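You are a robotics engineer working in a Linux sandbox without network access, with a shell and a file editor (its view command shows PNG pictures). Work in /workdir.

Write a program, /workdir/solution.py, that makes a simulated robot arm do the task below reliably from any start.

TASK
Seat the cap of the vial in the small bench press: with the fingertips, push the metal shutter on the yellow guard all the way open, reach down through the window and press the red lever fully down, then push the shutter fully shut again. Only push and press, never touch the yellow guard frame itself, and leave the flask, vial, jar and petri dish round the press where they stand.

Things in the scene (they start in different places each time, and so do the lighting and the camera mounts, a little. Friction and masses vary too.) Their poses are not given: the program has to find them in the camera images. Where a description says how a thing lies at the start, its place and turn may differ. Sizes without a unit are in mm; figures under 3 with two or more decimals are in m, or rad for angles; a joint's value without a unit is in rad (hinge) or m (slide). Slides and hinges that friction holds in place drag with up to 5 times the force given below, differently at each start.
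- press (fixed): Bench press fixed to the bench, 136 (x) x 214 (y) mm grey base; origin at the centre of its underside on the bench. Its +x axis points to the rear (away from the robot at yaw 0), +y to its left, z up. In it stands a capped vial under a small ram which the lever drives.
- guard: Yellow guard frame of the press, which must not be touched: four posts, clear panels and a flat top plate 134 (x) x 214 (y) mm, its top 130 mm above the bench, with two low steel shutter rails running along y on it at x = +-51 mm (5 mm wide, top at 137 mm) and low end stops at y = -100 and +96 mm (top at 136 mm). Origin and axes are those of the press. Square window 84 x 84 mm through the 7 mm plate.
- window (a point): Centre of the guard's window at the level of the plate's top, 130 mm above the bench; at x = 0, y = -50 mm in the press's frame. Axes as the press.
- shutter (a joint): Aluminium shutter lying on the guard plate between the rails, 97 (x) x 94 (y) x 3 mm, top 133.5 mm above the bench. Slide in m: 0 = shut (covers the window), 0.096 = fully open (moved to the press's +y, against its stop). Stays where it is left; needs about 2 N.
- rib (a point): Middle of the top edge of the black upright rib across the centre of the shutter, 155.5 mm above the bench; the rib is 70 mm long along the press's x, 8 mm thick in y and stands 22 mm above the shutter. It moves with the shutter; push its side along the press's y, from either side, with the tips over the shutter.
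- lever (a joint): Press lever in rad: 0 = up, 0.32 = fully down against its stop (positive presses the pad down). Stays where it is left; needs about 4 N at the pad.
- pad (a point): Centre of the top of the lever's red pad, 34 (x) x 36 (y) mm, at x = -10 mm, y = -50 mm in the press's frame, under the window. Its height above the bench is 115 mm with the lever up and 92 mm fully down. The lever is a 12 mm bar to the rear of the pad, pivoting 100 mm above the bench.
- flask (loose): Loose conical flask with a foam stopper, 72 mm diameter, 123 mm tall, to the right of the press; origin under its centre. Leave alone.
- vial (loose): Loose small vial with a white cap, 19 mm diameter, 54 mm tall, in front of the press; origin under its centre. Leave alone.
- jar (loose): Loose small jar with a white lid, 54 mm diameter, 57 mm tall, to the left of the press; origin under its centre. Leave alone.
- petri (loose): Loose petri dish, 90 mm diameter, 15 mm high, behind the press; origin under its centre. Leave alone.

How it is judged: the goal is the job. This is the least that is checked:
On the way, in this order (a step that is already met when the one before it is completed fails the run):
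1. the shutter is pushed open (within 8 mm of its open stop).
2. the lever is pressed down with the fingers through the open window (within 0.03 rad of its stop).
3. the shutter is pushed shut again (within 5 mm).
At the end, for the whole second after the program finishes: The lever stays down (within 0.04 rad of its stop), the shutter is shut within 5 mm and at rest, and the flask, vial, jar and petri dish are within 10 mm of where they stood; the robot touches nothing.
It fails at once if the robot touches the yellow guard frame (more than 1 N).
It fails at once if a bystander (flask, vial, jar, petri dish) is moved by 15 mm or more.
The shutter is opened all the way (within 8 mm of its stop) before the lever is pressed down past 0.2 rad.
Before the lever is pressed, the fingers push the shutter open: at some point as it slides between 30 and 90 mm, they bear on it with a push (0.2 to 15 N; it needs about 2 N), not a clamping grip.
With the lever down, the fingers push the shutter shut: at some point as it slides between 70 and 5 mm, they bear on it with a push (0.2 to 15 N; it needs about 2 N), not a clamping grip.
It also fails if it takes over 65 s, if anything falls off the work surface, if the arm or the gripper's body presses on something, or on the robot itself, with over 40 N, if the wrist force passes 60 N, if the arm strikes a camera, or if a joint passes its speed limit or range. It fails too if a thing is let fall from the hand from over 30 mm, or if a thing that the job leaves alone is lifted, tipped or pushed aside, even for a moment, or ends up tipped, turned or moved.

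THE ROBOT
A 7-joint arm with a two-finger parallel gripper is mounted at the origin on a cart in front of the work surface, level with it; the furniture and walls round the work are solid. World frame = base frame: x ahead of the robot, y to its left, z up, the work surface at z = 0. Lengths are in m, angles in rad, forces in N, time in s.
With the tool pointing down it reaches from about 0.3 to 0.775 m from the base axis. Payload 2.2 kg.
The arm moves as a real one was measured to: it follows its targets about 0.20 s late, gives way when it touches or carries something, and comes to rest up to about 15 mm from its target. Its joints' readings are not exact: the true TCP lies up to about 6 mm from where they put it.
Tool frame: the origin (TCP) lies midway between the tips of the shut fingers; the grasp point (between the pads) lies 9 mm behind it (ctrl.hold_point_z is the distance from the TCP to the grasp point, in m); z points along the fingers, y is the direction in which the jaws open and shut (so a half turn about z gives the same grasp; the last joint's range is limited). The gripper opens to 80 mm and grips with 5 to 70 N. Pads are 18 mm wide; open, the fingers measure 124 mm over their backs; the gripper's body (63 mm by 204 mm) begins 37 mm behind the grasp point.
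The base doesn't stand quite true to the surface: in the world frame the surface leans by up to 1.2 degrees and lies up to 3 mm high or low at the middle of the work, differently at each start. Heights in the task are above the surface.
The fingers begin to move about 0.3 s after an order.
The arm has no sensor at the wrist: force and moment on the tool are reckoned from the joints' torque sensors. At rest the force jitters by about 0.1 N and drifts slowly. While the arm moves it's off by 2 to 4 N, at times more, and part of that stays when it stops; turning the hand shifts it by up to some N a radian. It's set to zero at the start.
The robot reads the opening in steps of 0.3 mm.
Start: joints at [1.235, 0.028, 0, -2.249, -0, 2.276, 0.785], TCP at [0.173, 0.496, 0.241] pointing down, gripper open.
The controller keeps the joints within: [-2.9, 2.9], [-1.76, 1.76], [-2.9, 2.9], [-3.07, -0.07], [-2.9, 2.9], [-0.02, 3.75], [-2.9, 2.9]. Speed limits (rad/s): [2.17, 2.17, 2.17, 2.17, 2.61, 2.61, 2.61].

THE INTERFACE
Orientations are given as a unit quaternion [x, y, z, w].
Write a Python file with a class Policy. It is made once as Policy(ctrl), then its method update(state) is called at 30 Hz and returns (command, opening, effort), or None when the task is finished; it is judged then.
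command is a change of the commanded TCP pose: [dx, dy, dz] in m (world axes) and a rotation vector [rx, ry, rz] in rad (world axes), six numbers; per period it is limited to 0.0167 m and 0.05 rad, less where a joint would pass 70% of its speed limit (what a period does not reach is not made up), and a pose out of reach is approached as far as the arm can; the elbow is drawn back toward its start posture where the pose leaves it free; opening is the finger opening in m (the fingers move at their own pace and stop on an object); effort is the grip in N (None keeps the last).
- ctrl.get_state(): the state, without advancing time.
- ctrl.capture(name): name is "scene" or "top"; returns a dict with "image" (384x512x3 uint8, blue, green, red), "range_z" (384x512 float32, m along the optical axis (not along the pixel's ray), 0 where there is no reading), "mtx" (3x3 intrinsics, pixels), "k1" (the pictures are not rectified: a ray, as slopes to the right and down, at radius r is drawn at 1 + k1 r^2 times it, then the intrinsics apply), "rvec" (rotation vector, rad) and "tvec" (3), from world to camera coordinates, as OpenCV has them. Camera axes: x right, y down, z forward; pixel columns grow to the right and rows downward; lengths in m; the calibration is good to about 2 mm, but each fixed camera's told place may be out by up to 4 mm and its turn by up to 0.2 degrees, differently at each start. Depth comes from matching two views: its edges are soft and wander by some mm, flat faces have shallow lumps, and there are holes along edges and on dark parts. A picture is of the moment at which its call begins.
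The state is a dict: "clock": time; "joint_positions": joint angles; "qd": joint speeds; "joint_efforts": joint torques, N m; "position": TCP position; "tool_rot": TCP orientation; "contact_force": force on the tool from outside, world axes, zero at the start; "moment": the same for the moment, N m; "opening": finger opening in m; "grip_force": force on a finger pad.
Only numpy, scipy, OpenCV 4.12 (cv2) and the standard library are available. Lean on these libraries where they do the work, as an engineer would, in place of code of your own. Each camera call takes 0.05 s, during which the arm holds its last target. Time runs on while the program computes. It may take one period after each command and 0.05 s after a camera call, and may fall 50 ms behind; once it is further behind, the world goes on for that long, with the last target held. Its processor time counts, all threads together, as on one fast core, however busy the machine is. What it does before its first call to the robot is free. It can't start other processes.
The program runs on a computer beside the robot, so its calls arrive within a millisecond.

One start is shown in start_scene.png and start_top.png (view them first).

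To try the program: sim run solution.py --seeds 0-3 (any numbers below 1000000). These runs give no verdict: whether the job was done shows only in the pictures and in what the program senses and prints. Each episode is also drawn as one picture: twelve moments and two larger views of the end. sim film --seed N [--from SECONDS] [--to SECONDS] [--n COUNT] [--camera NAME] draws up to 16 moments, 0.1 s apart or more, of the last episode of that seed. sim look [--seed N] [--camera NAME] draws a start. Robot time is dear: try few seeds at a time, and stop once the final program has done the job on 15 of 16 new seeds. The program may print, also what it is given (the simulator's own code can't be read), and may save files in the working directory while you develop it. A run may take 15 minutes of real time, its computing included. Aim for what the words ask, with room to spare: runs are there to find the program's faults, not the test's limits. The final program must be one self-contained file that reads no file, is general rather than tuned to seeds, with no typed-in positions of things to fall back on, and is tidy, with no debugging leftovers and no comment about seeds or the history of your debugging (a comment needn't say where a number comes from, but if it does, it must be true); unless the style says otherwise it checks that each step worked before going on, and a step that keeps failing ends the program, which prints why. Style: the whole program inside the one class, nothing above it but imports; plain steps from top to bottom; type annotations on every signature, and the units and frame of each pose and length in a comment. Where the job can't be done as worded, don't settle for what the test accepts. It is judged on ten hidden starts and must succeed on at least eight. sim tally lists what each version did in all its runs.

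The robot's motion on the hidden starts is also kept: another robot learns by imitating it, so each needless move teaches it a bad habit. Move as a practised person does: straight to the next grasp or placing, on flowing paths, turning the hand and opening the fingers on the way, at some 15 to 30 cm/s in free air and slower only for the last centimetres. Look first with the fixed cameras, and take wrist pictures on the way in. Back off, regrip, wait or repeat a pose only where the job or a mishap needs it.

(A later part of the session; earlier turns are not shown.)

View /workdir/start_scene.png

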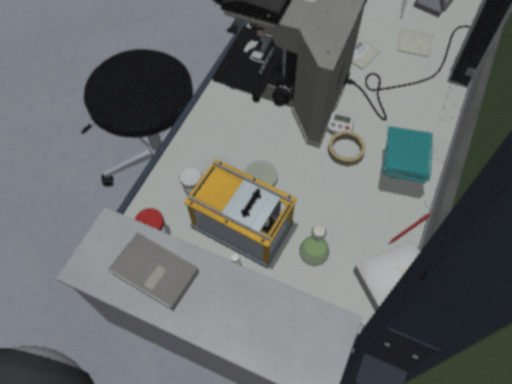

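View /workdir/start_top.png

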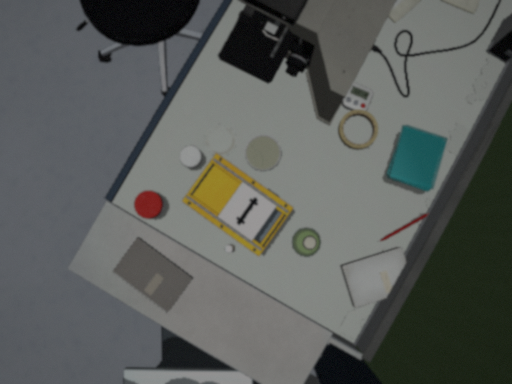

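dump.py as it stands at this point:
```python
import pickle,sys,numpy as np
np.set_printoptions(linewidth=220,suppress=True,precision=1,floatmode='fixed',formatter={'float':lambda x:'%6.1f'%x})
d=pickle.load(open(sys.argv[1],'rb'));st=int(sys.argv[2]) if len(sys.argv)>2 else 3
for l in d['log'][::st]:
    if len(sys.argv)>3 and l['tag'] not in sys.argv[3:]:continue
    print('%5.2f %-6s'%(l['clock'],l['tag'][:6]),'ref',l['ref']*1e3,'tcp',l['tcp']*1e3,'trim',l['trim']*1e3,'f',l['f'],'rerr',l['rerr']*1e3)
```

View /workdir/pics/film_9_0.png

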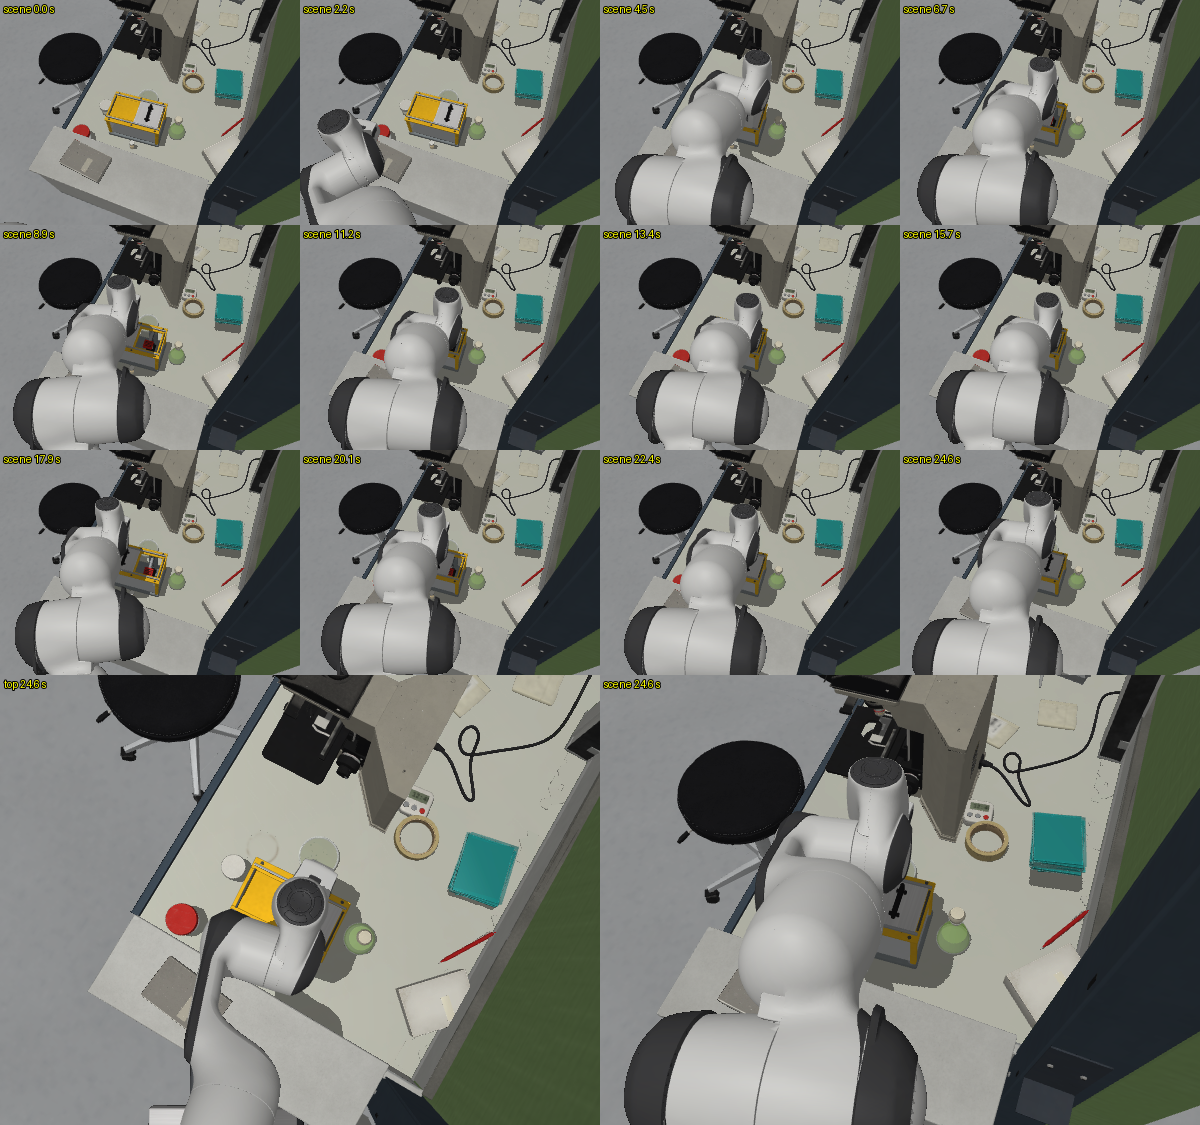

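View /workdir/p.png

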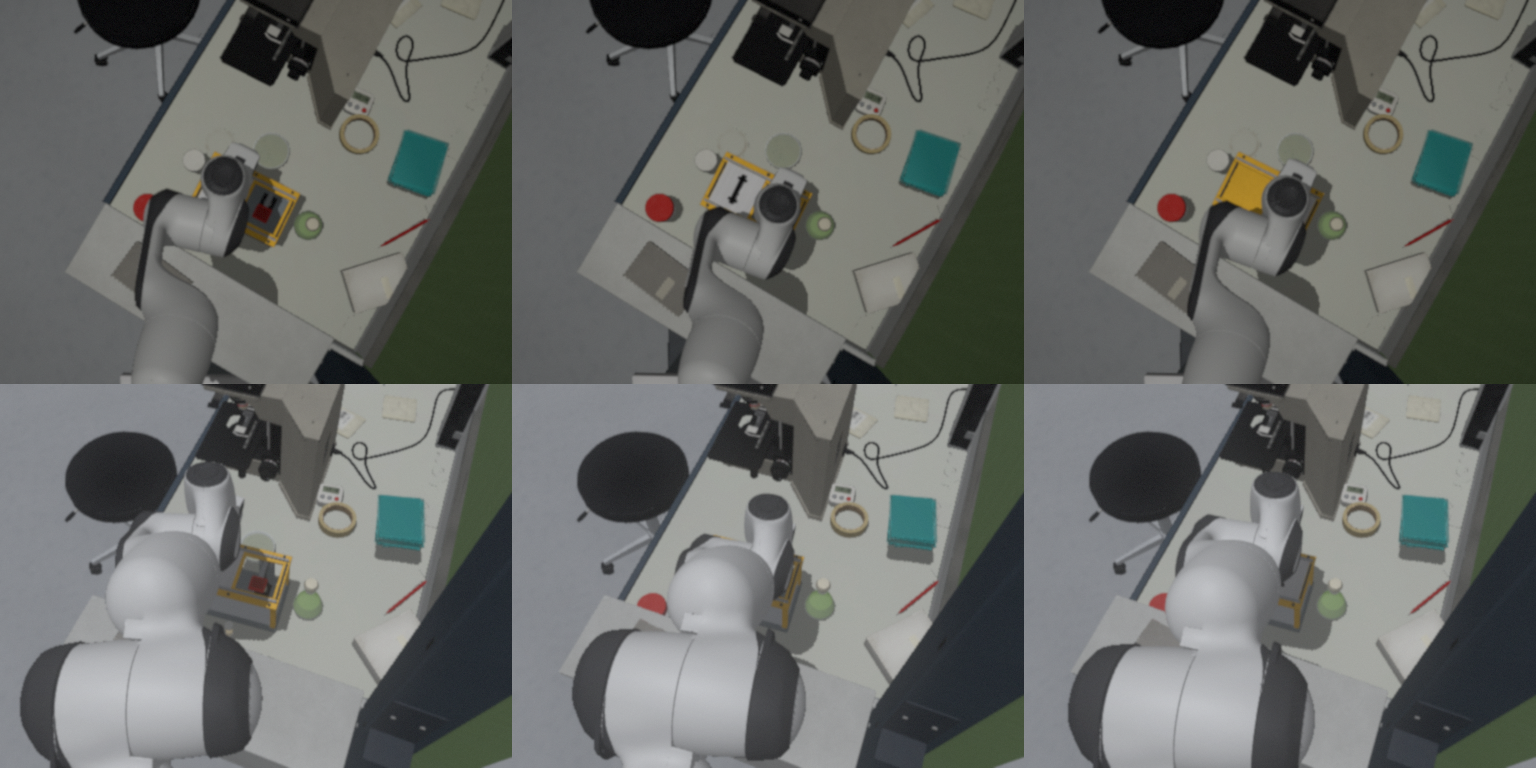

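```bash
cd /workdir; cat > solution.py <<'E'
from collections import deque
from typing import Any, Generator, Optional

import cv2
import numpy as np
from numpy.typing import ArrayLike
from scipy import ndimage, optimize
from scipy.spatial.transform import Rotation


class Policy:
    """Opens the press's shutter, presses its lever and shuts the shutter, with shut fingertips.

    Lengths are in m, angles in rad, forces in N, times in s. Points are in the press frame
    (origin under its centre on the bench, x to its rear, y to its left, z up) unless marked world.

    The jaws stay along the press's x throughout, so that the gripper's body keeps clear of the
    rib. The tips press on the rear of the pad, which sinks least: that keeps the body above the
    rails when the lever is down.
    """

    # The press (m, press frame).
    PLATE_HALF = np.array([0.067, 0.107])
    PLATE_TOP = 0.130
    PLATE_THICKNESS = 0.007
    WINDOW_Y = -0.050  # also the y of the pad, and of the rib with the shutter shut
    SHUTTER_HALF_Y = 0.047
    SHUTTER_TRAVEL = 0.096

    # Places of the TCP (m, press frame).
    RIB_CONTACT = 0.0125  # from the rib's middle, with the tips against its side
    RIB_STANDOFF = 0.029  # from the rib's middle, where the tips come down
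    PUSH_Z = 0.143  # between the shutter's top and the rib's top
    CLEAR_Z = 0.180  # above the rib
    PRESS_X = -0.003  # the tips cover the pad's rear edge
    LEVER_DOWN_Z = 0.097  # that edge, with the lever on its stop

    # Speeds (m/s).
    FAST = 0.28
    BRISK = 0.17
    NEAR = 0.09

    # Following the path.
    PERIOD = 1 / 30  # s
    BLEND = 9  # periods over which the path's corners are rounded
    LAG = 6  # periods by which the arm trails its target
    GAIN = 1.0  # share of the tracking error added to the target
    TRIM_RATE = 2.0  # 1/s, integral gain in free air
    GRIP = 20.0  # N, holds the fingers shut
    ATTEMPTS = 2

    class StepFailed(Exception):
        """A step that could not be done; the text says why."""

    def __init__(self, ctrl: Any) -> None:
        self.ctrl = ctrl
        self.state = ctrl.get_state()
        self.commands = self._run()

    def update(self, state: dict) -> Optional[tuple[np.ndarray, float, float]]:
        self.state = state
        try:
            return next(self.commands), 0.0, self.GRIP
        except StopIteration:
            print("Done: lever down, shutter shut.")
        except self.StepFailed as reason:
            print(f"Stopped: {reason}.")
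        return None

    # ------------------------------------------------------------------ the job

    def _run(self) -> Generator[np.ndarray, None, None]:
        """Yields one command a period."""
        rib_y = self._find_press()
        self._begin_path()
        yield from self._approach(rib_y - self.RIB_STANDOFF)

        # 1. Push the shutter open.
        open_y = self.WINDOW_Y + self.SHUTTER_TRAVEL - self.RIB_CONTACT
        felt_y = yield from self._slide_shutter(rib_y, open_y, tolerance=0.014)

        # The stop shows how far the arm and the cameras disagree along y.
        window_y = self.WINDOW_Y + felt_y - open_y

        # 2. Press the lever down.
        yield from self._press_lever(window_y)

        # 3. Go over the rib and push the shutter shut.
        rib_y = window_y + self.SHUTTER_TRAVEL
        yield from self._move([0.0, window_y + 0.045, self.CLEAR_Z], self.BRISK)
        yield from self._move([0.0, rib_y + self.RIB_STANDOFF, self.CLEAR_Z], self.BRISK)
        felt_y = yield from self._slide_shutter(rib_y, window_y + self.RIB_CONTACT, tolerance=0.004)

        # 4. Let go of the rib.
        yield from self._move([0.0, felt_y + 0.010, self.PUSH_Z + 0.005], self.NEAR)
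        yield from self._move([0.0, felt_y + 0.015, self.CLEAR_Z + 0.010], self.BRISK)
        yield from self._come_to_rest()

    def _approach(self, y: float) -> Generator[np.ndarray, None, None]:
        """Crosses at the start height, turning the hand, and swoops to above the press at y (m)."""
        above = np.array([0.0, y, self.CLEAR_Z])
        way = (above - self.goal) * [1.0, 1.0, 0.0]
        brink = self.goal + way * (1.0 - 0.07 / np.linalg.norm(way))

        # Of the two hand turns that lay the jaws along the press's x, the nearer.
        hands = [self.axes * Rotation.from_euler("xz", [np.pi, turn]) for turn in (np.pi / 2, -np.pi / 2)]
        hand = min(hands, key=lambda option: (option * self.hand.inv()).magnitude())

        yield from self._move(brink, self.FAST, hand)
        yield from self._move(above, self.BRISK)
        if self.state["opening"] > 0.003:
            raise self.StepFailed("the fingers did not shut")

    def _slide_shutter(self, rib_y: float, stop_y: float, tolerance: float) -> Generator[np.ndarray, None, float]:
        """Pushes the rib from rib_y until the TCP is stopped within tolerance of stop_y (all m).

        Starts above the rib's height, beside it. Returns the TCP's y at the stop.
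        """
        side = np.sign(stop_y - rib_y)
        start_y = rib_y - side * self.RIB_STANDOFF
        for attempt in range(self.ATTEMPTS):
            # A second try goes lower, in case the tips slid over the rib.
            z = self.PUSH_Z - 0.004 * attempt
            if attempt:
                yield from self._move([0.0, start_y, self.CLEAR_Z], self.BRISK)
            yield from self._move([0.0, start_y, z], self.NEAR)
            stopped = yield from self._push([0.0, stop_y, z], [0.0, side, 0.0], tolerance, 0.10, max_force=22.0)
            y = self._tcp()[1]
            if stopped:
                print(f"Shutter on its stop, {(y - stop_y) * 1000:+.1f} mm from where expected.")
                return y
            yield from self._move([0.0, y - side * 0.005, self.CLEAR_Z], self.NEAR)
        yield from self._come_to_rest()
        raise self.StepFailed(f"the shutter would not go fully {'open' if side > 0 else 'shut'}")

    def _press_lever(self, window_y: float) -> Generator[np.ndarray, None, None]:
        """Presses the pad, at window_y (m), to its stop and rises straight out of the window."""
        above = [self.PRESS_X, window_y, self.PUSH_Z + 0.005]
        down = [self.PRESS_X, window_y, self.LEVER_DOWN_Z]
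        yield from self._move(above, self.BRISK)
        for _ in range(self.ATTEMPTS):
            yield from self._move([self.PRESS_X, window_y, self.PLATE_TOP], self.NEAR)
            stopped = yield from self._push(down, [0.0, 0.0, -1.0], 0.009, 0.04, max_force=38.0)
            miss = self._tcp()[2] - self.LEVER_DOWN_Z
            yield from self._move(above, self.BRISK)
            if stopped:
                print(f"Lever on its stop, {miss * 1000:+.1f} mm from where expected.")
                return
            if miss < 0.0:
                break  # the tips missed the pad, and going down again would endanger the guard
        yield from self._come_to_rest()
        raise self.StepFailed(f"the lever's stop was not felt (ended {miss * 1000:+.0f} mm from it)")

    # ------------------------------------------------------------------ moving

    def _begin_path(self) -> None:
        """Starts the path at the tool's present pose."""
        self.hand = Rotation.from_quat(self.state["tool_rot"])  # wanted orientation, world
        self.sent = (self.state["position"], self.hand)  # commanded pose, world
        self.due_hands = deque([self.hand], maxlen=self.LAG + 1)
        self.trim = np.zeros(6)  # integrated error: m in the press frame, then rad in the world
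        self._restart_at(self._tcp())

    def _restart_at(self, point: np.ndarray) -> None:
        """Drops what is left of the path and goes on from point (m)."""
        self.goal = point  # head of the path, before its corners are rounded
        self.goals = deque([point] * self.BLEND, maxlen=self.BLEND)
        self.due_points = deque([point], maxlen=self.LAG + 1)

    def _move(self, target: ArrayLike, speed: float, hand: Optional[Rotation] = None) -> Generator[np.ndarray, None, None]:
        """Leads the path straight to target (m) at speed (m/s), turning to hand (world) if given."""
        start, way, start_hand = self.goal, target - self.goal, self.hand
        turn = np.zeros(3) if hand is None else (hand * start_hand.inv()).as_rotvec()
        periods = max(1, round(np.linalg.norm(way) / (speed * self.PERIOD)))
        for share in np.arange(1, periods + 1) / periods:
            self.goal = start + share * way
            self.hand = Rotation.from_rotvec(turn * share**2 * (3 - 2 * share)) * start_hand
            yield self._command(free=True)

    def _push(
        self, stop: ArrayLike, direction: ArrayLike, tolerance: float, speed: float, max_force: float
    ) -> Generator[np.ndarray, None, bool]:
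        """Pushes along direction at speed (m/s), then takes the load off.

        True if a hard stop was felt within tolerance (m) of the point stop (m); False if the TCP
        went past that or the force reached max_force (N) first.
        """
        direction = np.asarray(direction)
        places, forces = [], []
        stopped = False
        while not stopped:
            left = (stop - self._tcp()) @ direction
            places.append(left)
            forces.append(-self.axes.inv().apply(self.state["contact_force"]) @ direction)
            force = np.mean(forces[-2:])
            if left < -tolerance or force > max_force:
                break

            # At a stop the force climbs well above the sliding drag while the tips stand still.
            sliding = np.array(forces)[np.array(places) > left + 0.001][-5:]
            stopped = left < tolerance and sliding.size > 0 and force > sliding.mean() + 6.0

            pace = np.interp(left, [0.015, 0.035], [min(speed, 0.04), speed])
            self.goal = self.goal + direction * pace * self.PERIOD
            yield self._command(free=False)
        self._restart_at(self.goal + direction * ((self._tcp() - self.goal) @ direction))
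        return stopped

    def _come_to_rest(self) -> Generator[np.ndarray, None, None]:
        """Lets the arm run out to the head of the path."""
        for _ in range(self.BLEND + self.LAG):
            yield self._command(free=True)

    def _command(self, free: bool) -> np.ndarray:
        """One period's change of the commanded pose (m, rad, world), corrected for the tracking error.

        The error is integrated only in free air: in contact it would build up a side load.
        """
        self.goals.append(self.goal)
        self.due_points.append(np.mean(self.goals, axis=0))
        self.due_hands.append(self.hand)

        twist = self.due_hands[0] * Rotation.from_quat(self.state["tool_rot"]).inv()
        error = np.r_[self.due_points[0] - self._tcp(), twist.as_rotvec()]
        if free:
            self.trim += self.TRIM_RATE * self.PERIOD * error
        correction = self.trim + self.GAIN * error
        position = self.origin + self.axes.apply(self.due_points[-1] + correction[:3])
        hand = Rotation.from_rotvec(correction[3:]) * self.hand

        shift = position - self.sent[0]
        turn = (hand * self.sent[1].inv()).as_rotvec()
        shift /= max(1.0, np.linalg.norm(shift) / 0.016)
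        turn /= max(1.0, np.linalg.norm(turn) / 0.045)
        self.sent = (self.sent[0] + shift, Rotation.from_rotvec(turn) * self.sent[1])
        return np.r_[shift, turn]

    def _tcp(self) -> np.ndarray:
        """The measured TCP (m, press frame)."""
        return self.axes.inv().apply(self.state["position"] - self.origin)

    # ------------------------------------------------------------------ looking

    def _find_press(self) -> float:
        """Sets the press's origin (m, world) and axes from both cameras; returns the rib's y (m)."""
        for _ in range(3):
            views = [self._measure_press(self.ctrl.capture(name)) for name in ("top", "scene")]
            views = [view for view in views if view is not None]
            if views and np.linalg.norm(views[0][0] - views[-1][0]) < 0.020:
                origins, axes, ribs = zip(*views)
                self.origin = np.mean(origins, axis=0)
                self.axes = Rotation.concatenate(axes).mean()
                return ribs[0]
        raise self.StepFailed("the cameras did not find the press, or disagree on its place")

    def _measure_press(self, shot: dict) -> Optional[tuple[np.ndarray, Rotation, float]]:
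        """The press's origin (m, world), its axes and the rib's y (m) in one picture, if it shows."""
        depth = shot["range_z"]
        lens = np.array([shot["k1"], 0.0, 0.0, 0.0])
        pixels = np.dstack(np.indices(depth.shape, np.float32)[::-1]).reshape(-1, 1, 2)
        rays = cv2.undistortPoints(pixels, shot["mtx"], lens).reshape(*depth.shape, 2)
        cloud = np.dstack([rays * depth[..., None], depth])
        cloud = (cloud - shot["tvec"]) @ cv2.Rodrigues(shot["rvec"])[0]  # m, world

        # Roughly: the largest yellow patch at the plate's height. The shutter hides the -y half.
        hsv = cv2.cvtColor(shot["image"], cv2.COLOR_BGR2HSV)
        yellow = cv2.inRange(hsv, (12, 100, 30), (42, 255, 255)) > 0
        yellow &= (depth > 0) & (abs(cloud[..., 2] - self.PLATE_TOP) < 0.02)
        if yellow.sum() < 300:
            return None
        patches, _ = ndimage.label(cv2.dilate(yellow.astype(np.uint8), np.ones((7, 7))))
        plate = cloud[yellow & (patches == np.bincount(patches[yellow]).argmax())][:, :2]
        centre, size, degrees = cv2.minAreaRect(plate.astype(np.float32))
        yaw = np.radians(degrees + (0 if size[0] < size[1] else 90))
        if (plate.mean(axis=0) - centre) @ [-np.sin(yaw), np.cos(yaw)] < 0:
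            yaw += np.pi
        height, lean = self._fit_bench(cloud[depth > 0] - [*centre, 0.0])
        origin, axes = np.array([*centre, height]), lean * Rotation.from_euler("z", yaw)

        # Finely: redraw the picture on a 1 mm grid halfway through the plate and fit its outline.
        x, y = np.mgrid[-90:91, -130:131] / 1000
        grid = np.dstack([x, y, np.full_like(x, self.PLATE_TOP - self.PLATE_THICKNESS / 2)])
        spots = cv2.projectPoints(origin + axes.apply(grid.reshape(-1, 3)), shot["rvec"], shot["tvec"], shot["mtx"], lens)[0]
        plan = cv2.remap(np.float32(shot["image"]), np.float32(spots).reshape(*x.shape, 2), None, cv2.INTER_LINEAR)
        tint = plan[..., 1:].min(axis=2) - plan[..., 0]
        lane = abs(x) < 0.03
        painted = tint > 0.5 * np.median(tint[lane & (y > 0.05) & (y < 0.08)])
        solid = cv2.morphologyEx(painted.astype(np.uint8), cv2.MORPH_CLOSE, np.ones((13, 13)))
        contours, _ = cv2.findContours(solid, cv2.RETR_EXTERNAL, cv2.CHAIN_APPROX_NONE)
        if not contours:
            return None
        columns, rows = max(contours, key=cv2.contourArea)[:, 0].T
        fit = optimize.least_squares(
            self._off_rectangle, [0.0, 0.0, 0.0, *self.PLATE_HALF], args=(grid[rows, columns],), loss="cauchy", f_scale=0.001
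        ).x
        if abs(fit[3:] - self.PLATE_HALF).max() > 0.004:
            return None

        # Between the rails, the yellow begins at the shutter's +y edge.
        bare = (painted[lane[:, 0]].mean(axis=0) > 0.5) & (y[0] > -0.03)
        rib_y = y[0, bare.argmax()] - fit[1] - self.SHUTTER_HALF_Y
        return origin + axes.apply([*fit[:2], 0.0]), axes * Rotation.from_euler("z", fit[2]), rib_y

    @staticmethod
    def _fit_bench(points: np.ndarray) -> tuple[float, Rotation]:
        """The bench's height (m, world) at x = y = 0 and its lean, from points (m, world axes) round there."""
        points = points[(np.hypot(points[:, 0], points[:, 1]) < 0.35) & (abs(points[:, 2]) < 0.02)][::4]
        terms, z = np.c_[points[:, :2], np.ones(len(points))], points[:, 2]
        plane = np.array([0.0, 0.0, np.median(z)])
        for band in (0.012, 0.006, 0.004):
            close = abs(terms @ plane - z) < band
            plane = np.linalg.lstsq(terms[close], z[close], rcond=None)[0]
        return plane[2], Rotation.from_rotvec([plane[1], -plane[0], 0.0])

    @staticmethod
    def _off_rectangle(rectangle: np.ndarray, points: np.ndarray) -> np.ndarray:
        """How far points (m) lie outside a rectangle: centre x, y (m), yaw (rad), half sizes (m)."""
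        local = Rotation.from_euler("z", -rectangle[2]).apply(points - [*rectangle[:2], 0.0])
        return (abs(local[:, :2]) - rectangle[3:]).max(axis=1)
E
cat > wrap.txt <<'E'

import pickle
Base=Policy
class Policy(Base):
    def __init__(s,c):
        s.log=[];s.pics=[];s.tag='a';super().__init__(c)
    def _command(s,free):
        c=super()._command(free);inv=s.axes.inv()
        s.log.append(dict(s.state,tag='free' if free else 'push',ref=s.due_points[0],lead=s.due_points[-1],sent=(s.sent[0],s.sent[1].as_quat()),trim=inv.apply(s.sent[0]-s.origin)-s.due_points[-1],tcp=s._tcp(),f=inv.apply(s.state['contact_force']),rerr=inv.apply((Rotation.from_quat(s.state['tool_rot'])*s.due_hands[0].inv()).as_rotvec())))
        return c
    def update(s,st):
        r=super().update(st)
        if r is None:
            n='/workdir/data/r%d_%d.pkl'%(s.origin[0]*1e3,-s.origin[1]*1e3)
            pickle.dump(dict(log=s.log,o=s.origin,R=s.axes.as_matrix(),end={k:s.ctrl.capture(k) for k in('top','scene')}),open(n,'wb'));print(n,s.axes.as_euler('xyz',True))
        return r
E
cat solution.py wrap.txt > dev.py; sim run dev.py --seeds 0; python3 dump.py $(ls -t data/r*|head -1) 3
```

```text
seed 0: ran (12.67 s)
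  peaks (forces smoothed over 0.04 s; joint_speed as a share of its limit): {'wrist_N': 18.63, 'joint_speed': 0.31}
  printed:
    Shutter on its stop, -0.0 mm from where expected.
    Lever on its stop, -0.7 mm from where expected.
    Shutter on its stop, -1.0 mm from where expected.
    Done: lever down, shutter shut.
    /workdir/data/r569_140.pkl [  0.57703588   0.48388571 -26.1045566 ]
seed 0 drawn, picture: /workdir/pics/film_10_0.png
1 run
 0.00 free   ref [-638.0  398.8  225.5] tcp [-638.0  398.8  225.5] trim [   0.0    0.0    0.0] f [   0.0    0.0    0.0] rerr [   0.0    0.0    0.0]
 0.20 free   ref [-638.0  398.8  225.5] tcp [-638.0  398.8  225.5] trim [  -0.0   -0.0    0.0] f [  -0.1   -0.2   -0.1] rerr [   0.0   -0.0    0.1]
 0.30 free   ref [-637.2  398.2  225.5] tcp [-637.5  398.5  225.1] trim [   0.3   -0.3    0.5] f [  -0.9   -2.7    1.0] rerr [  -1.0   -0.1   -0.8]
 0.40 free   ref [-629.7  392.7  225.5] tcp [-633.1  396.0  222.9] trim [   3.8   -3.8    3.1] f [  -1.1    0.1    0.2] rerr [  -6.7   -1.0   -6.4]
 0.50 free   ref [-614.8  381.5  225.5] tcp [-620.3  388.8  220.2] trim [   6.9   -8.9    6.7] f [  -1.2    0.2   -1.6] rerr [ -16.3   -2.0   -9.0]
 0.60 free   ref [-593.3  365.5  225.5] tcp [-597.3  376.1  219.9] trim [   6.5  -14.3    8.1] f [  -0.8   -0.2   -0.6] rerr [ -20.8   -0.5   -9.0]
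 0.70 free   ref [-570.9  348.8  225.5] tcp [-568.8  358.7  222.7] trim [   0.3  -15.7    6.1] f [  -0.4    0.6   -1.8] rerr [ -17.0    2.5  -10.9]
 0.80 free   ref [-548.5  332.1  225.5] tcp [-542.0  337.5  226.4] trim [  -5.1  -12.6    2.5] f [   0.7    0.3   -1.1] rerr [ -11.3    3.7  -12.4]
 0.90 free   ref [-526.1  315.4  225.5] tcp [-522.2  316.1  228.0] trim [  -3.6   -8.3    0.5] f [   0.3    0.8   -0.5] rerr [  -7.0    4.0  -10.2]
 1.00 free   ref [-503.7  298.7  225.5] tcp [-506.1  297.6  226.9] trim [   2.8   -6.3    1.1] f [  -2.6   -0.8   -1.0] rerr [  -4.7    3.3   -5.0]
 1.10 free   ref [-481.4  282.0  225.5] tcp [-486.4  281.9  224.9] trim [   6.3   -7.2    3.1] f [  -1.8    0.7   -1.6] rerr [  -5.1    2.0   -1.8]
 1.20 free   ref [-459.0  265.3  225.5] tcp [-460.5  266.6  223.9] trim [   3.4   -8.7    4.4] f [  -0.2    1.1   -1.8] rerr [  -6.3    2.0   -3.3]
 1.30 free   ref [-436.6  248.6  225.5] tcp [-432.7  250.3  224.4] trim [  -2.5   -9.5    4.2] f [  -1.0    0.9   -0.5] rerr [  -3.8    2.9   -6.6]
 1.40 free   ref [-414.2  231.9  225.5] tcp [-408.9  232.9  225.3] trim [  -4.9   -9.0    3.4] f [  -0.9    1.9   -0.6] rerr [   0.7    3.0   -7.1]
 1.50 free   ref [-391.8  215.2  225.5] tcp [-390.1  215.3  225.8] trim [  -1.9   -8.2    2.9] f [  -1.9    2.1   -0.8] rerr [   4.7    1.7   -4.0]
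 1.60 free   ref [-369.5  198.6  225.5] tcp [-371.9  198.4  226.0] trim [   2.4   -7.9    2.7] f [  -1.2    1.8   -2.4] rerr [   7.6   -0.0   -0.7]
 1.70 free   ref [-347.1  181.9  225.5] tcp [-350.2  181.7  226.2] trim [   3.8   -7.9    2.3] f [  -1.7   -0.7   -0.2] rerr [  10.2   -0.8   -0.2]
 1.80 free   ref [-324.7  165.2  225.5] tcp [-327.1  163.2  225.4] trim [   3.6   -5.8    3.0] f [   0.8   -1.2   -1.1] rerr [  10.8    1.6   -1.6]
 1.90 free   ref [-302.3  148.5  225.5] tcp [-305.3  144.4  225.4] trim [   4.7   -3.0    3.1] f [   0.7   -1.6   -0.9] rerr [  13.4    3.2   -2.4]
 2.00 free   ref [-279.9  131.8  225.5] tcp [-284.4  127.8  226.9] trim [   7.0   -2.2    1.4] f [  -2.5    0.1   -2.6] rerr [  17.6    1.6   -1.7]
 2.10 free   ref [-257.5  115.1  225.5] tcp [-263.5  112.9  228.7] trim [   9.5   -3.5   -0.9] f [  -1.3   -0.6   -1.3] rerr [  19.7   -0.8   -0.4]
 2.20 free   ref [-235.2   98.4  225.5] tcp [-241.1   97.2  229.1] trim [  10.8   -4.3   -2.0] f [  -3.7    1.9   -1.3] rerr [  15.7   -2.8    1.5]
 2.30 free   ref [-212.8   81.7  225.5] tcp [-217.5   79.3  228.2] trim [  10.6   -2.7   -1.6] f [  -1.6    1.3   -1.1] rerr [   5.6   -4.6    3.7]
 2.40 free   ref [-190.4   65.0  225.5] tcp [-194.2   60.9  227.1] trim [  10.5   -0.2   -0.9] f [  -0.6    0.9   -1.9] rerr [  -2.4   -3.7    3.7]
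 2.50 free   ref [-168.0   48.3  225.5] tcp [-172.2   44.7  227.0] trim [  11.6    0.1   -1.1] f [  -0.1    0.6   -1.9] rerr [   0.7    0.2    1.6]
 2.60 free   ref [-145.6   31.6  225.5] tcp [-150.3   29.8  227.8] trim [  13.1   -1.2   -2.3] f [  -0.2   -0.3   -2.1] rerr [   6.3    0.7    1.1]
 2.70 free   ref [-123.3   15.0  225.5] tcp [-127.9   14.3  228.6] trim [  14.0   -2.2   -3.7] f [  -0.6    0.4   -2.3] rerr [   7.7   -2.8    1.5]
 2.80 free   ref [-100.9   -1.7  225.5] tcp [-104.8   -2.2  228.7] trim [  14.1   -2.3   -4.4] f [   0.4   -1.0   -1.4] rerr [   7.1   -7.6    0.7]
 2.90 free   ref [ -78.9  -18.1  225.2] tcp [ -81.9  -18.9  227.4] trim [  13.8   -1.8   -4.0] f [   0.6    0.4   -0.5] rerr [   5.9  -12.6   -0.9]
 3.00 free   ref [ -60.2  -32.0  222.2] tcp [ -61.3  -34.8  224.1] trim [  12.2    0.5   -4.0] f [   1.2   -0.3   -1.3] rerr [   1.9  -14.2   -1.8]
 3.10 free   ref [ -45.3  -43.2  216.1] tcp [ -44.9  -47.2  218.2] trim [  10.8    2.6   -4.7] f [   0.6   -0.5   -0.1] rerr [  -3.3  -10.2   -0.9]
 3.20 free   ref [ -33.7  -51.9  207.3] tcp [ -32.6  -54.6  209.6] trim [   9.9    2.0   -5.3] f [  -1.1   -0.2   -0.9] rerr [  -6.0   -4.2    1.0]
 3.30 free   ref [ -22.4  -60.2  198.2] tcp [ -23.2  -59.8  199.4] trim [  11.7   -1.1   -4.5] f [  -1.5    0.3   -2.9] rerr [  -6.6    5.0    2.9]
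 3.40 free   ref [ -11.6  -68.3  189.1] tcp [ -14.3  -66.1  189.1] trim [  14.1   -3.2   -3.5] f [  -2.6    0.5   -0.5] rerr [  -6.6   11.3    3.1]
 3.50 free   ref [  -4.2  -73.9  179.9] tcp [  -5.1  -73.9  179.7] trim [  12.7   -1.2   -3.1] f [  -0.6    1.2   -0.6] rerr [  -7.1    8.6    2.1]
 3.60 push   ref [  -0.4  -76.7  170.7] tcp [   1.6  -80.2  170.4] trim [   9.7    2.6   -3.0] f [   0.4   -2.7   -2.2] rerr [  -7.6    5.9    0.8]
 3.70 push   ref [   0.0  -77.0  161.5] tcp [   3.7  -81.7  160.7] trim [   8.0    3.7   -2.5] f [  -0.1   -0.2   -1.4] rerr [  -7.6    7.3    0.8]
 3.80 push   ref [   0.0  -76.6  152.6] tcp [   3.9  -78.1  152.0] trim [   7.8    0.5   -2.7] f [  -0.4   -1.2   -0.3] rerr [  -7.6    9.5    6.0]
 3.90 push   ref [   0.0  -73.3  146.4] tcp [   4.1  -72.4  145.4] trim [   7.6   -1.8   -2.3] f [  -0.6    0.4   -1.1] rerr [  -7.1    9.1   15.7]
 4.00 push   ref [   0.0  -66.6  143.3] tcp [   4.2  -66.9  141.2] trim [   7.5   -0.6   -1.2] f [  -2.0    1.0   -0.5] rerr [  -5.0    8.4   20.1]
 4.10 push   ref [   0.0  -57.0  143.0] tcp [   3.9  -61.0  139.8] trim [   7.8    3.0   -0.2] f [  -2.1   -4.8    2.0] rerr [  -1.2    7.7   13.6]
 4.20 push   ref [   0.0  -47.0  143.0] tcp [   3.9  -56.2  139.8] trim [   7.8    8.3   -0.2] f [  -3.4   -5.1    2.6] rerr [   1.6    7.7    6.0]
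 4.30 push   ref [   0.0  -37.0  143.0] tcp [   3.8  -47.3  139.9] trim [   7.8    9.3   -0.2] f [   0.6   -5.4   -3.6] rerr [   1.8    7.3    7.3]
 4.40 push   ref [   0.0  -27.0  143.0] tcp [   3.8  -34.3  140.0] trim [   7.9    6.3   -0.3] f [   1.2   -5.6   -3.3] rerr [   1.7    6.2    9.1]
 4.50 push   ref [   0.0  -17.0  143.0] tcp [   3.8  -21.8  139.9] trim [   7.9    3.8   -0.3] f [   1.4   -6.0   -1.9] rerr [   2.3    5.1    9.3]
 4.60 push   ref [   0.0   -7.0  143.0] tcp [   3.8  -12.5  139.9] trim [   7.9    4.5   -0.3] f [   0.2   -4.9   -1.5] rerr [   2.2    4.1    8.9]
 4.70 push   ref [   0.0    3.0  143.0] tcp [   3.8   -4.8  139.9] trim [   7.9    6.9   -0.3] f [   0.1   -4.6   -0.3] rerr [   1.8    3.0    8.3]
 4.80 push   ref [   0.0   13.0  143.0] tcp [   3.9    4.1  139.9] trim [   7.8    8.0   -0.3] f [  -1.0   -5.1   -2.1] rerr [   2.2    1.8    8.1]
 4.90 push   ref [   0.0   23.0  143.0] tcp [   3.9   14.9  139.9] trim [   7.8    7.2   -0.2] f [  -1.0   -5.4   -1.9] rerr [   3.6    0.3    8.4]
 5.00 push   ref [   0.0   32.9  143.0] tcp [   3.9   25.8  139.9] trim [   7.8    6.2   -0.2] f [  -1.4   -5.5   -2.6] rerr [   4.5   -1.3    8.8]
 5.10 push   ref [   0.0   41.9  143.0] tcp [   3.9   33.6  139.8] trim [   7.8    7.3   -0.2] f [  -4.5  -13.9    3.9] rerr [   0.8   -0.7    9.6]
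 5.20 free   ref [   0.0   33.5  143.0] tcp [   3.9   33.5  140.0] trim [   7.4    2.2    0.0] f [  -3.3  -13.1    0.3] rerr [  -6.1    2.7    6.2]
 5.30 free   ref [   0.0   33.5  143.0] tcp [   4.0   32.9  139.9] trim [   6.4   -0.3    0.8] f [  -3.1   -2.9   -0.3] rerr [  -7.8    3.8    4.5]
 5.40 free   ref [  -0.1   31.6  143.1] tcp [   4.4   31.1  139.5] trim [   5.1   -0.2    2.0] f [  -0.2    0.4   -1.6] rerr [  -4.5    5.4    0.5]
 5.50 free   ref [  -0.3   24.2  143.6] tcp [   5.7   25.5  139.3] trim [   2.4   -2.2    3.4] f [  -0.4    1.4   -2.2] rerr [  -2.0    6.3   -3.3]
 5.60 free   ref [  -0.8   11.2  144.3] tcp [   7.5   14.5  139.8] trim [  -1.3   -4.7    4.6] f [  -1.6    3.0   -0.1] rerr [  -1.0    6.9   -3.7]
 5.70 free   ref [  -1.4   -5.5  145.3] tcp [   7.4   -2.0  140.8] trim [  -3.6   -5.8    5.5] f [   1.1    1.4   -2.5] rerr [   0.8    8.0   -3.9]
 5.80 free   ref [  -2.0  -22.2  146.3] tcp [   5.6  -21.4  142.6] trim [  -4.0   -3.3    5.5] f [  -2.1    0.1   -1.3] rerr [   2.9    7.6   -4.9]
 5.90 push   ref [  -2.5  -37.1  146.2] tcp [   2.9  -39.3  144.3] trim [  -2.3   -0.3    3.9] f [  -1.6   -3.4    0.4] rerr [   3.7    5.8   -6.1]
 6.00 push   ref [  -2.9  -46.3  142.8] tcp [   0.4  -50.6  143.9] trim [  -0.1    1.7    0.9] f [  -0.6    0.9   -1.8] rerr [   3.7    3.9   -6.2]
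 6.10 push   ref [  -3.0  -50.0  136.6] tcp [  -1.7  -53.1  140.2] trim [   1.8    0.5   -1.6] f [  -1.5    0.9   -1.7] rerr [   4.4    3.1   -4.6]
 6.20 push   ref [  -3.0  -50.0  129.8] tcp [  -3.4  -50.3  134.5] trim [   3.5   -2.3   -2.8] f [   1.3    0.5   -0.5] rerr [   5.2    3.0    0.3]
 6.30 push   ref [  -3.0  -50.0  124.7] tcp [  -3.6  -48.0  127.6] trim [   3.7   -4.6   -1.0] f [  -1.6    1.7   -0.2] rerr [   4.6    3.2    4.5]
 6.40 push   ref [  -3.0  -50.0  120.7] tcp [  -3.4  -48.9  120.9] trim [   3.5   -3.7    1.8] f [  -0.3   -0.0   -0.3] rerr [   3.3    4.1    3.3]
 6.50 push   ref [  -3.0  -50.0  116.7] tcp [  -3.2  -51.5  116.2] trim [   3.3   -1.1    2.4] f [  -0.9   -1.1   -0.3] rerr [   3.0    5.0   -1.1]
 6.60 push   ref [  -3.0  -50.0  112.7] tcp [  -2.8  -52.5  113.8] trim [   3.0   -0.1    0.8] f [  -2.7   -0.5    4.1] rerr [   4.3    4.4   -3.3]
 6.70 push   ref [  -3.0  -50.0  108.7] tcp [  -3.0  -52.5  113.5] trim [   3.1   -0.1   -2.8] f [  -3.8   -0.3    3.6] rerr [   4.4    5.0   -1.0]
 6.80 push   ref [  -3.0  -50.0  104.7] tcp [  -3.2  -52.5  112.5] trim [   3.3   -0.1   -5.8] f [  -6.3   -1.6    4.1] rerr [   4.5    4.6    0.6]
 6.90 push   ref [  -3.0  -50.0  100.7] tcp [  -3.9  -52.5  108.7] trim [   4.0   -0.1   -6.1] f [  -4.0   -1.9    8.5] rerr [   5.1    4.5    0.7]
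 7.00 push   ref [  -3.0  -50.0   96.7] tcp [  -4.5  -52.4  102.8] trim [   4.6   -0.2   -4.1] f [  -4.7   -2.1    2.6] rerr [   4.8    5.5    1.2]
 7.10 push   ref [  -3.0  -50.0   92.7] tcp [  -4.6  -52.4   96.7] trim [   4.7   -0.2   -2.1] f [  -5.8   -0.9    7.9] rerr [   4.0    5.5    2.1]
 7.20 free   ref [  -3.0  -50.0   96.3] tcp [  -4.5  -52.4   96.2] trim [   4.8    0.1    2.0] f [  -7.1   -0.0   11.3] rerr [   4.5    4.2    3.1]
 7.30 free   ref [  -3.0  -50.0   96.3] tcp [  -4.3  -52.4   96.8] trim [   4.9    0.6    1.5] f [  -5.2   -2.2    2.9] rerr [   5.1    3.4    4.3]
 7.40 free   ref [  -3.0  -50.0   98.2] tcp [  -3.9  -52.2   97.4] trim [   4.7    0.8    2.8] f [  -0.7   -1.3   -0.7] rerr [   3.4    2.1    8.6]
 7.50 free   ref [  -3.0  -50.0  105.9] tcp [  -1.2  -50.6  100.3] trim [   1.8   -0.6    8.2] f [  -0.1    2.2   -0.2] rerr [   3.4   -4.7   12.1]
 7.60 free   ref [  -3.0  -50.0  119.3] tcp [   1.6  -48.8  109.1] trim [  -1.7   -2.4   14.6] f [   1.5    1.0   -2.5] rerr [   3.7   -8.5   11.3]
 7.70 free   ref [  -2.9  -48.5  135.7] tcp [   2.4  -47.4  125.6] trim [  -3.4   -2.7   16.7] f [   0.0    0.7   -3.0] rerr [   4.0   -4.4    8.5]
 7.80 free   ref [  -2.5  -42.5  149.5] tcp [   2.2  -43.8  147.0] trim [  -3.9   -0.2   10.2] f [  -0.0   -1.7   -0.4] rerr [   5.9   -4.0    6.5]
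 7.90 free   ref [  -1.8  -32.0  160.8] tcp [   1.1  -35.8  166.3] trim [  -2.7    2.9    1.6] f [   0.1    0.3    0.7] rerr [   9.1   -8.3    5.3]
 8.00 free   ref [  -0.9  -18.4  170.0] tcp [  -1.2  -22.4  177.0] trim [   0.2    4.0   -1.3] f [  -1.6   -0.2    1.7] rerr [  10.0   -9.6    5.3]
 8.10 free   ref [  -0.3   -3.7  176.4] tcp [  -3.4   -4.9  179.4] trim [   3.4    1.7    1.8] f [  -0.1    0.6   -1.1] rerr [   8.1   -5.8    6.4]
 8.20 free   ref [  -0.0   12.2  179.6] tcp [  -4.5   13.4  179.8] trim [   5.7   -0.8    4.4] f [  -1.3    0.2    0.6] rerr [   5.9   -2.3    7.3]
 8.30 free   ref [   0.0   29.2  180.0] tcp [  -3.3   29.9  181.2] trim [   5.3   -0.5    3.3] f [  -1.0    0.7   -0.9] rerr [   5.2   -2.5    6.5]
 8.40 free   ref [   0.0   46.4  180.0] tcp [  -1.4   44.5  183.0] trim [   3.8    2.2    1.0] f [  -1.9    0.8   -0.4] rerr [   5.5   -3.8    4.5]
 8.50 free   ref [   0.0   61.6  179.0] tcp [  -0.7   58.4  182.5] trim [   3.2    4.2   -0.2] f [  -0.4    2.3   -0.4] rerr [   5.7   -4.0    3.2]
 8.60 free   ref [   0.0   71.1  174.9] tcp [  -1.9   70.3  178.1] trim [   4.7    2.2   -0.6] f [   1.6   -0.8   -0.9] rerr [   3.9   -0.2    3.5]
 8.70 push   ref [   0.0   75.0  167.7] tcp [  -4.0   77.2  170.3] trim [   7.0   -0.9   -0.2] f [  -1.6    1.6    0.8] rerr [  -0.7    9.6    4.0]
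 8.80 push   ref [   0.0   75.0  158.4] tcp [  -3.7   77.8  161.0] trim [   6.7   -1.6   -0.2] f [  -0.5    1.4   -1.4] rerr [  -3.1   13.7    2.9]
 8.90 push   ref [   0.0   73.8  150.2] tcp [  -1.2   75.4  152.3] trim [   4.2   -0.3    0.3] f [   0.1   -1.0   -1.6] rerr [  -2.7   10.4   -2.0]
 9.00 push   ref [   0.0   69.4  145.1] tcp [   1.0   71.1  145.6] trim [   1.9   -0.4    1.9] f [  -1.2   -0.5   -0.4] rerr [  -3.3    9.6   -9.5]
 9.10 push   ref [   0.0   61.6  143.0] tcp [   2.0   65.1  142.1] trim [   1.0   -2.2    3.3] f [  -0.3    1.0   -2.6] rerr [  -4.9   11.3  -14.3]
 9.20 push   ref [   0.0   51.6  143.0] tcp [   3.2   57.3  140.8] trim [  -0.2   -4.4    4.6] f [  -2.8    4.1    3.1] rerr [  -5.3   11.4  -11.7]
 9.30 push   ref [   0.0   41.6  143.0] tcp [   3.0   51.1  140.9] trim [  -0.0   -8.2    4.5] f [  -0.4    6.0   -1.4] rerr [  -4.9   10.9   -5.4]
 9.40 push   ref [   0.0   31.6  143.0] tcp [   3.1   43.3  140.9] trim [  -0.1  -10.4    4.5] f [  -1.9    4.4   -1.6] rerr [  -4.2    8.6   -3.6]
 9.50 push   ref [   0.0   21.6  143.0] tcp [   3.1   31.7  140.9] trim [  -0.1   -8.8    4.5] f [  -1.2    7.2   -2.4] rerr [  -5.3    9.3   -5.3]
 9.60 push   ref [   0.0   11.6  143.0] tcp [   3.1   18.6  140.9] trim [  -0.1   -5.7    4.5] f [  -0.7    3.5   -1.5] rerr [  -6.8   11.2   -6.7]
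 9.70 push   ref [   0.0    1.6  143.0] tcp [   3.1    7.5  140.9] trim [  -0.1   -4.6    4.5] f [  -0.3    4.8   -2.6] rerr [  -7.3   11.3   -6.5]
 9.80 push   ref [   0.0   -8.4  143.0] tcp [   3.1   -1.1  140.9] trim [  -0.1   -6.0    4.5] f [   0.4    6.1   -0.3] rerr [  -7.2   10.0   -5.2]
 9.90 push   ref [   0.0  -18.4  143.0] tcp [   3.1   -9.2  140.9] trim [  -0.2   -7.9    4.5] f [  -0.8    5.5    0.3] rerr [  -7.6    9.3   -4.0]
10.00 push   ref [   0.0  -28.4  143.0] tcp [   3.2  -19.0  140.9] trim [  -0.2   -8.1    4.5] f [  -1.8    4.9   -2.6] rerr [  -8.5    9.9   -3.5]
10.10 push   ref [   0.0  -38.2  143.0] tcp [   3.2  -30.3  140.9] trim [  -0.2   -6.6    4.5] f [  -0.4    6.5    1.8] rerr [  -9.5   10.9   -3.9]
10.20 push   ref [   0.0  -47.0  143.0] tcp [   3.1  -38.0  140.9] trim [  -0.1   -7.7    4.5] f [  -1.0    5.4   -4.0] rerr [  -5.0   10.5   -3.7]
10.30 push   ref [   0.0  -54.0  143.0] tcp [   3.1  -38.2  141.0] trim [  -0.1  -14.5    4.5] f [   1.1   10.5   -2.6] rerr [  -3.2    8.3    1.5]
10.40 free   ref [   0.0  -38.5  143.0] tcp [   3.1  -38.5  141.0] trim [  -0.2  -29.6    4.4] f [   0.1   16.4   -2.1] rerr [  -3.0    7.4    3.0]
10.50 free   ref [   0.0  -38.5  143.0] tcp [   3.1  -38.4  141.0] trim [  -0.9    1.2    5.0] f [  -0.3   15.4   -2.7] rerr [  -0.5    7.7    3.5]
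10.60 free   ref [   0.0  -38.2  143.1] tcp [   2.9  -37.2  141.1] trim [  -1.4    0.1    5.4] f [  -0.4   -0.0   -0.5] rerr [  -0.0    7.5    3.8]
10.70 free   ref [   0.0  -35.7  144.4] tcp [   3.1  -35.7  142.5] trim [  -2.2    1.0    5.7] f [  -0.3    0.9    0.0] rerr [   0.3    5.2   -0.1]
10.80 free   ref [   0.0  -31.9  150.1] tcp [   3.9  -32.9  146.8] trim [  -3.7    2.1    7.6] f [   0.3    0.3   -1.4] rerr [   0.9   -1.7   -0.9]
10.90 free   ref [   0.0  -27.7  161.6] tcp [   3.0  -28.4  155.2] trim [  -3.5    2.1   11.8] f [   0.4    0.8   -3.4] rerr [   1.4   -3.8    0.9]
11.00 free   ref [   0.0  -25.2  176.0] tcp [   1.1  -23.9  168.6] trim [  -2.0   -0.0   14.2] f [  -1.3    0.8   -2.8] rerr [   1.6   -0.6    2.4]
11.10 free   ref [   0.0  -24.0  186.0] tcp [   0.8  -21.3  184.6] trim [  -1.7   -1.9    9.0] f [  -0.3   -0.8   -1.2] rerr [   2.1   -2.3    2.0]
11.20 free   ref [   0.0  -23.5  190.0] tcp [   0.9  -21.2  196.1] trim [  -2.0   -2.0    0.7] f [  -1.3    0.5   -0.7] rerr [   3.1   -7.5    1.3]
```

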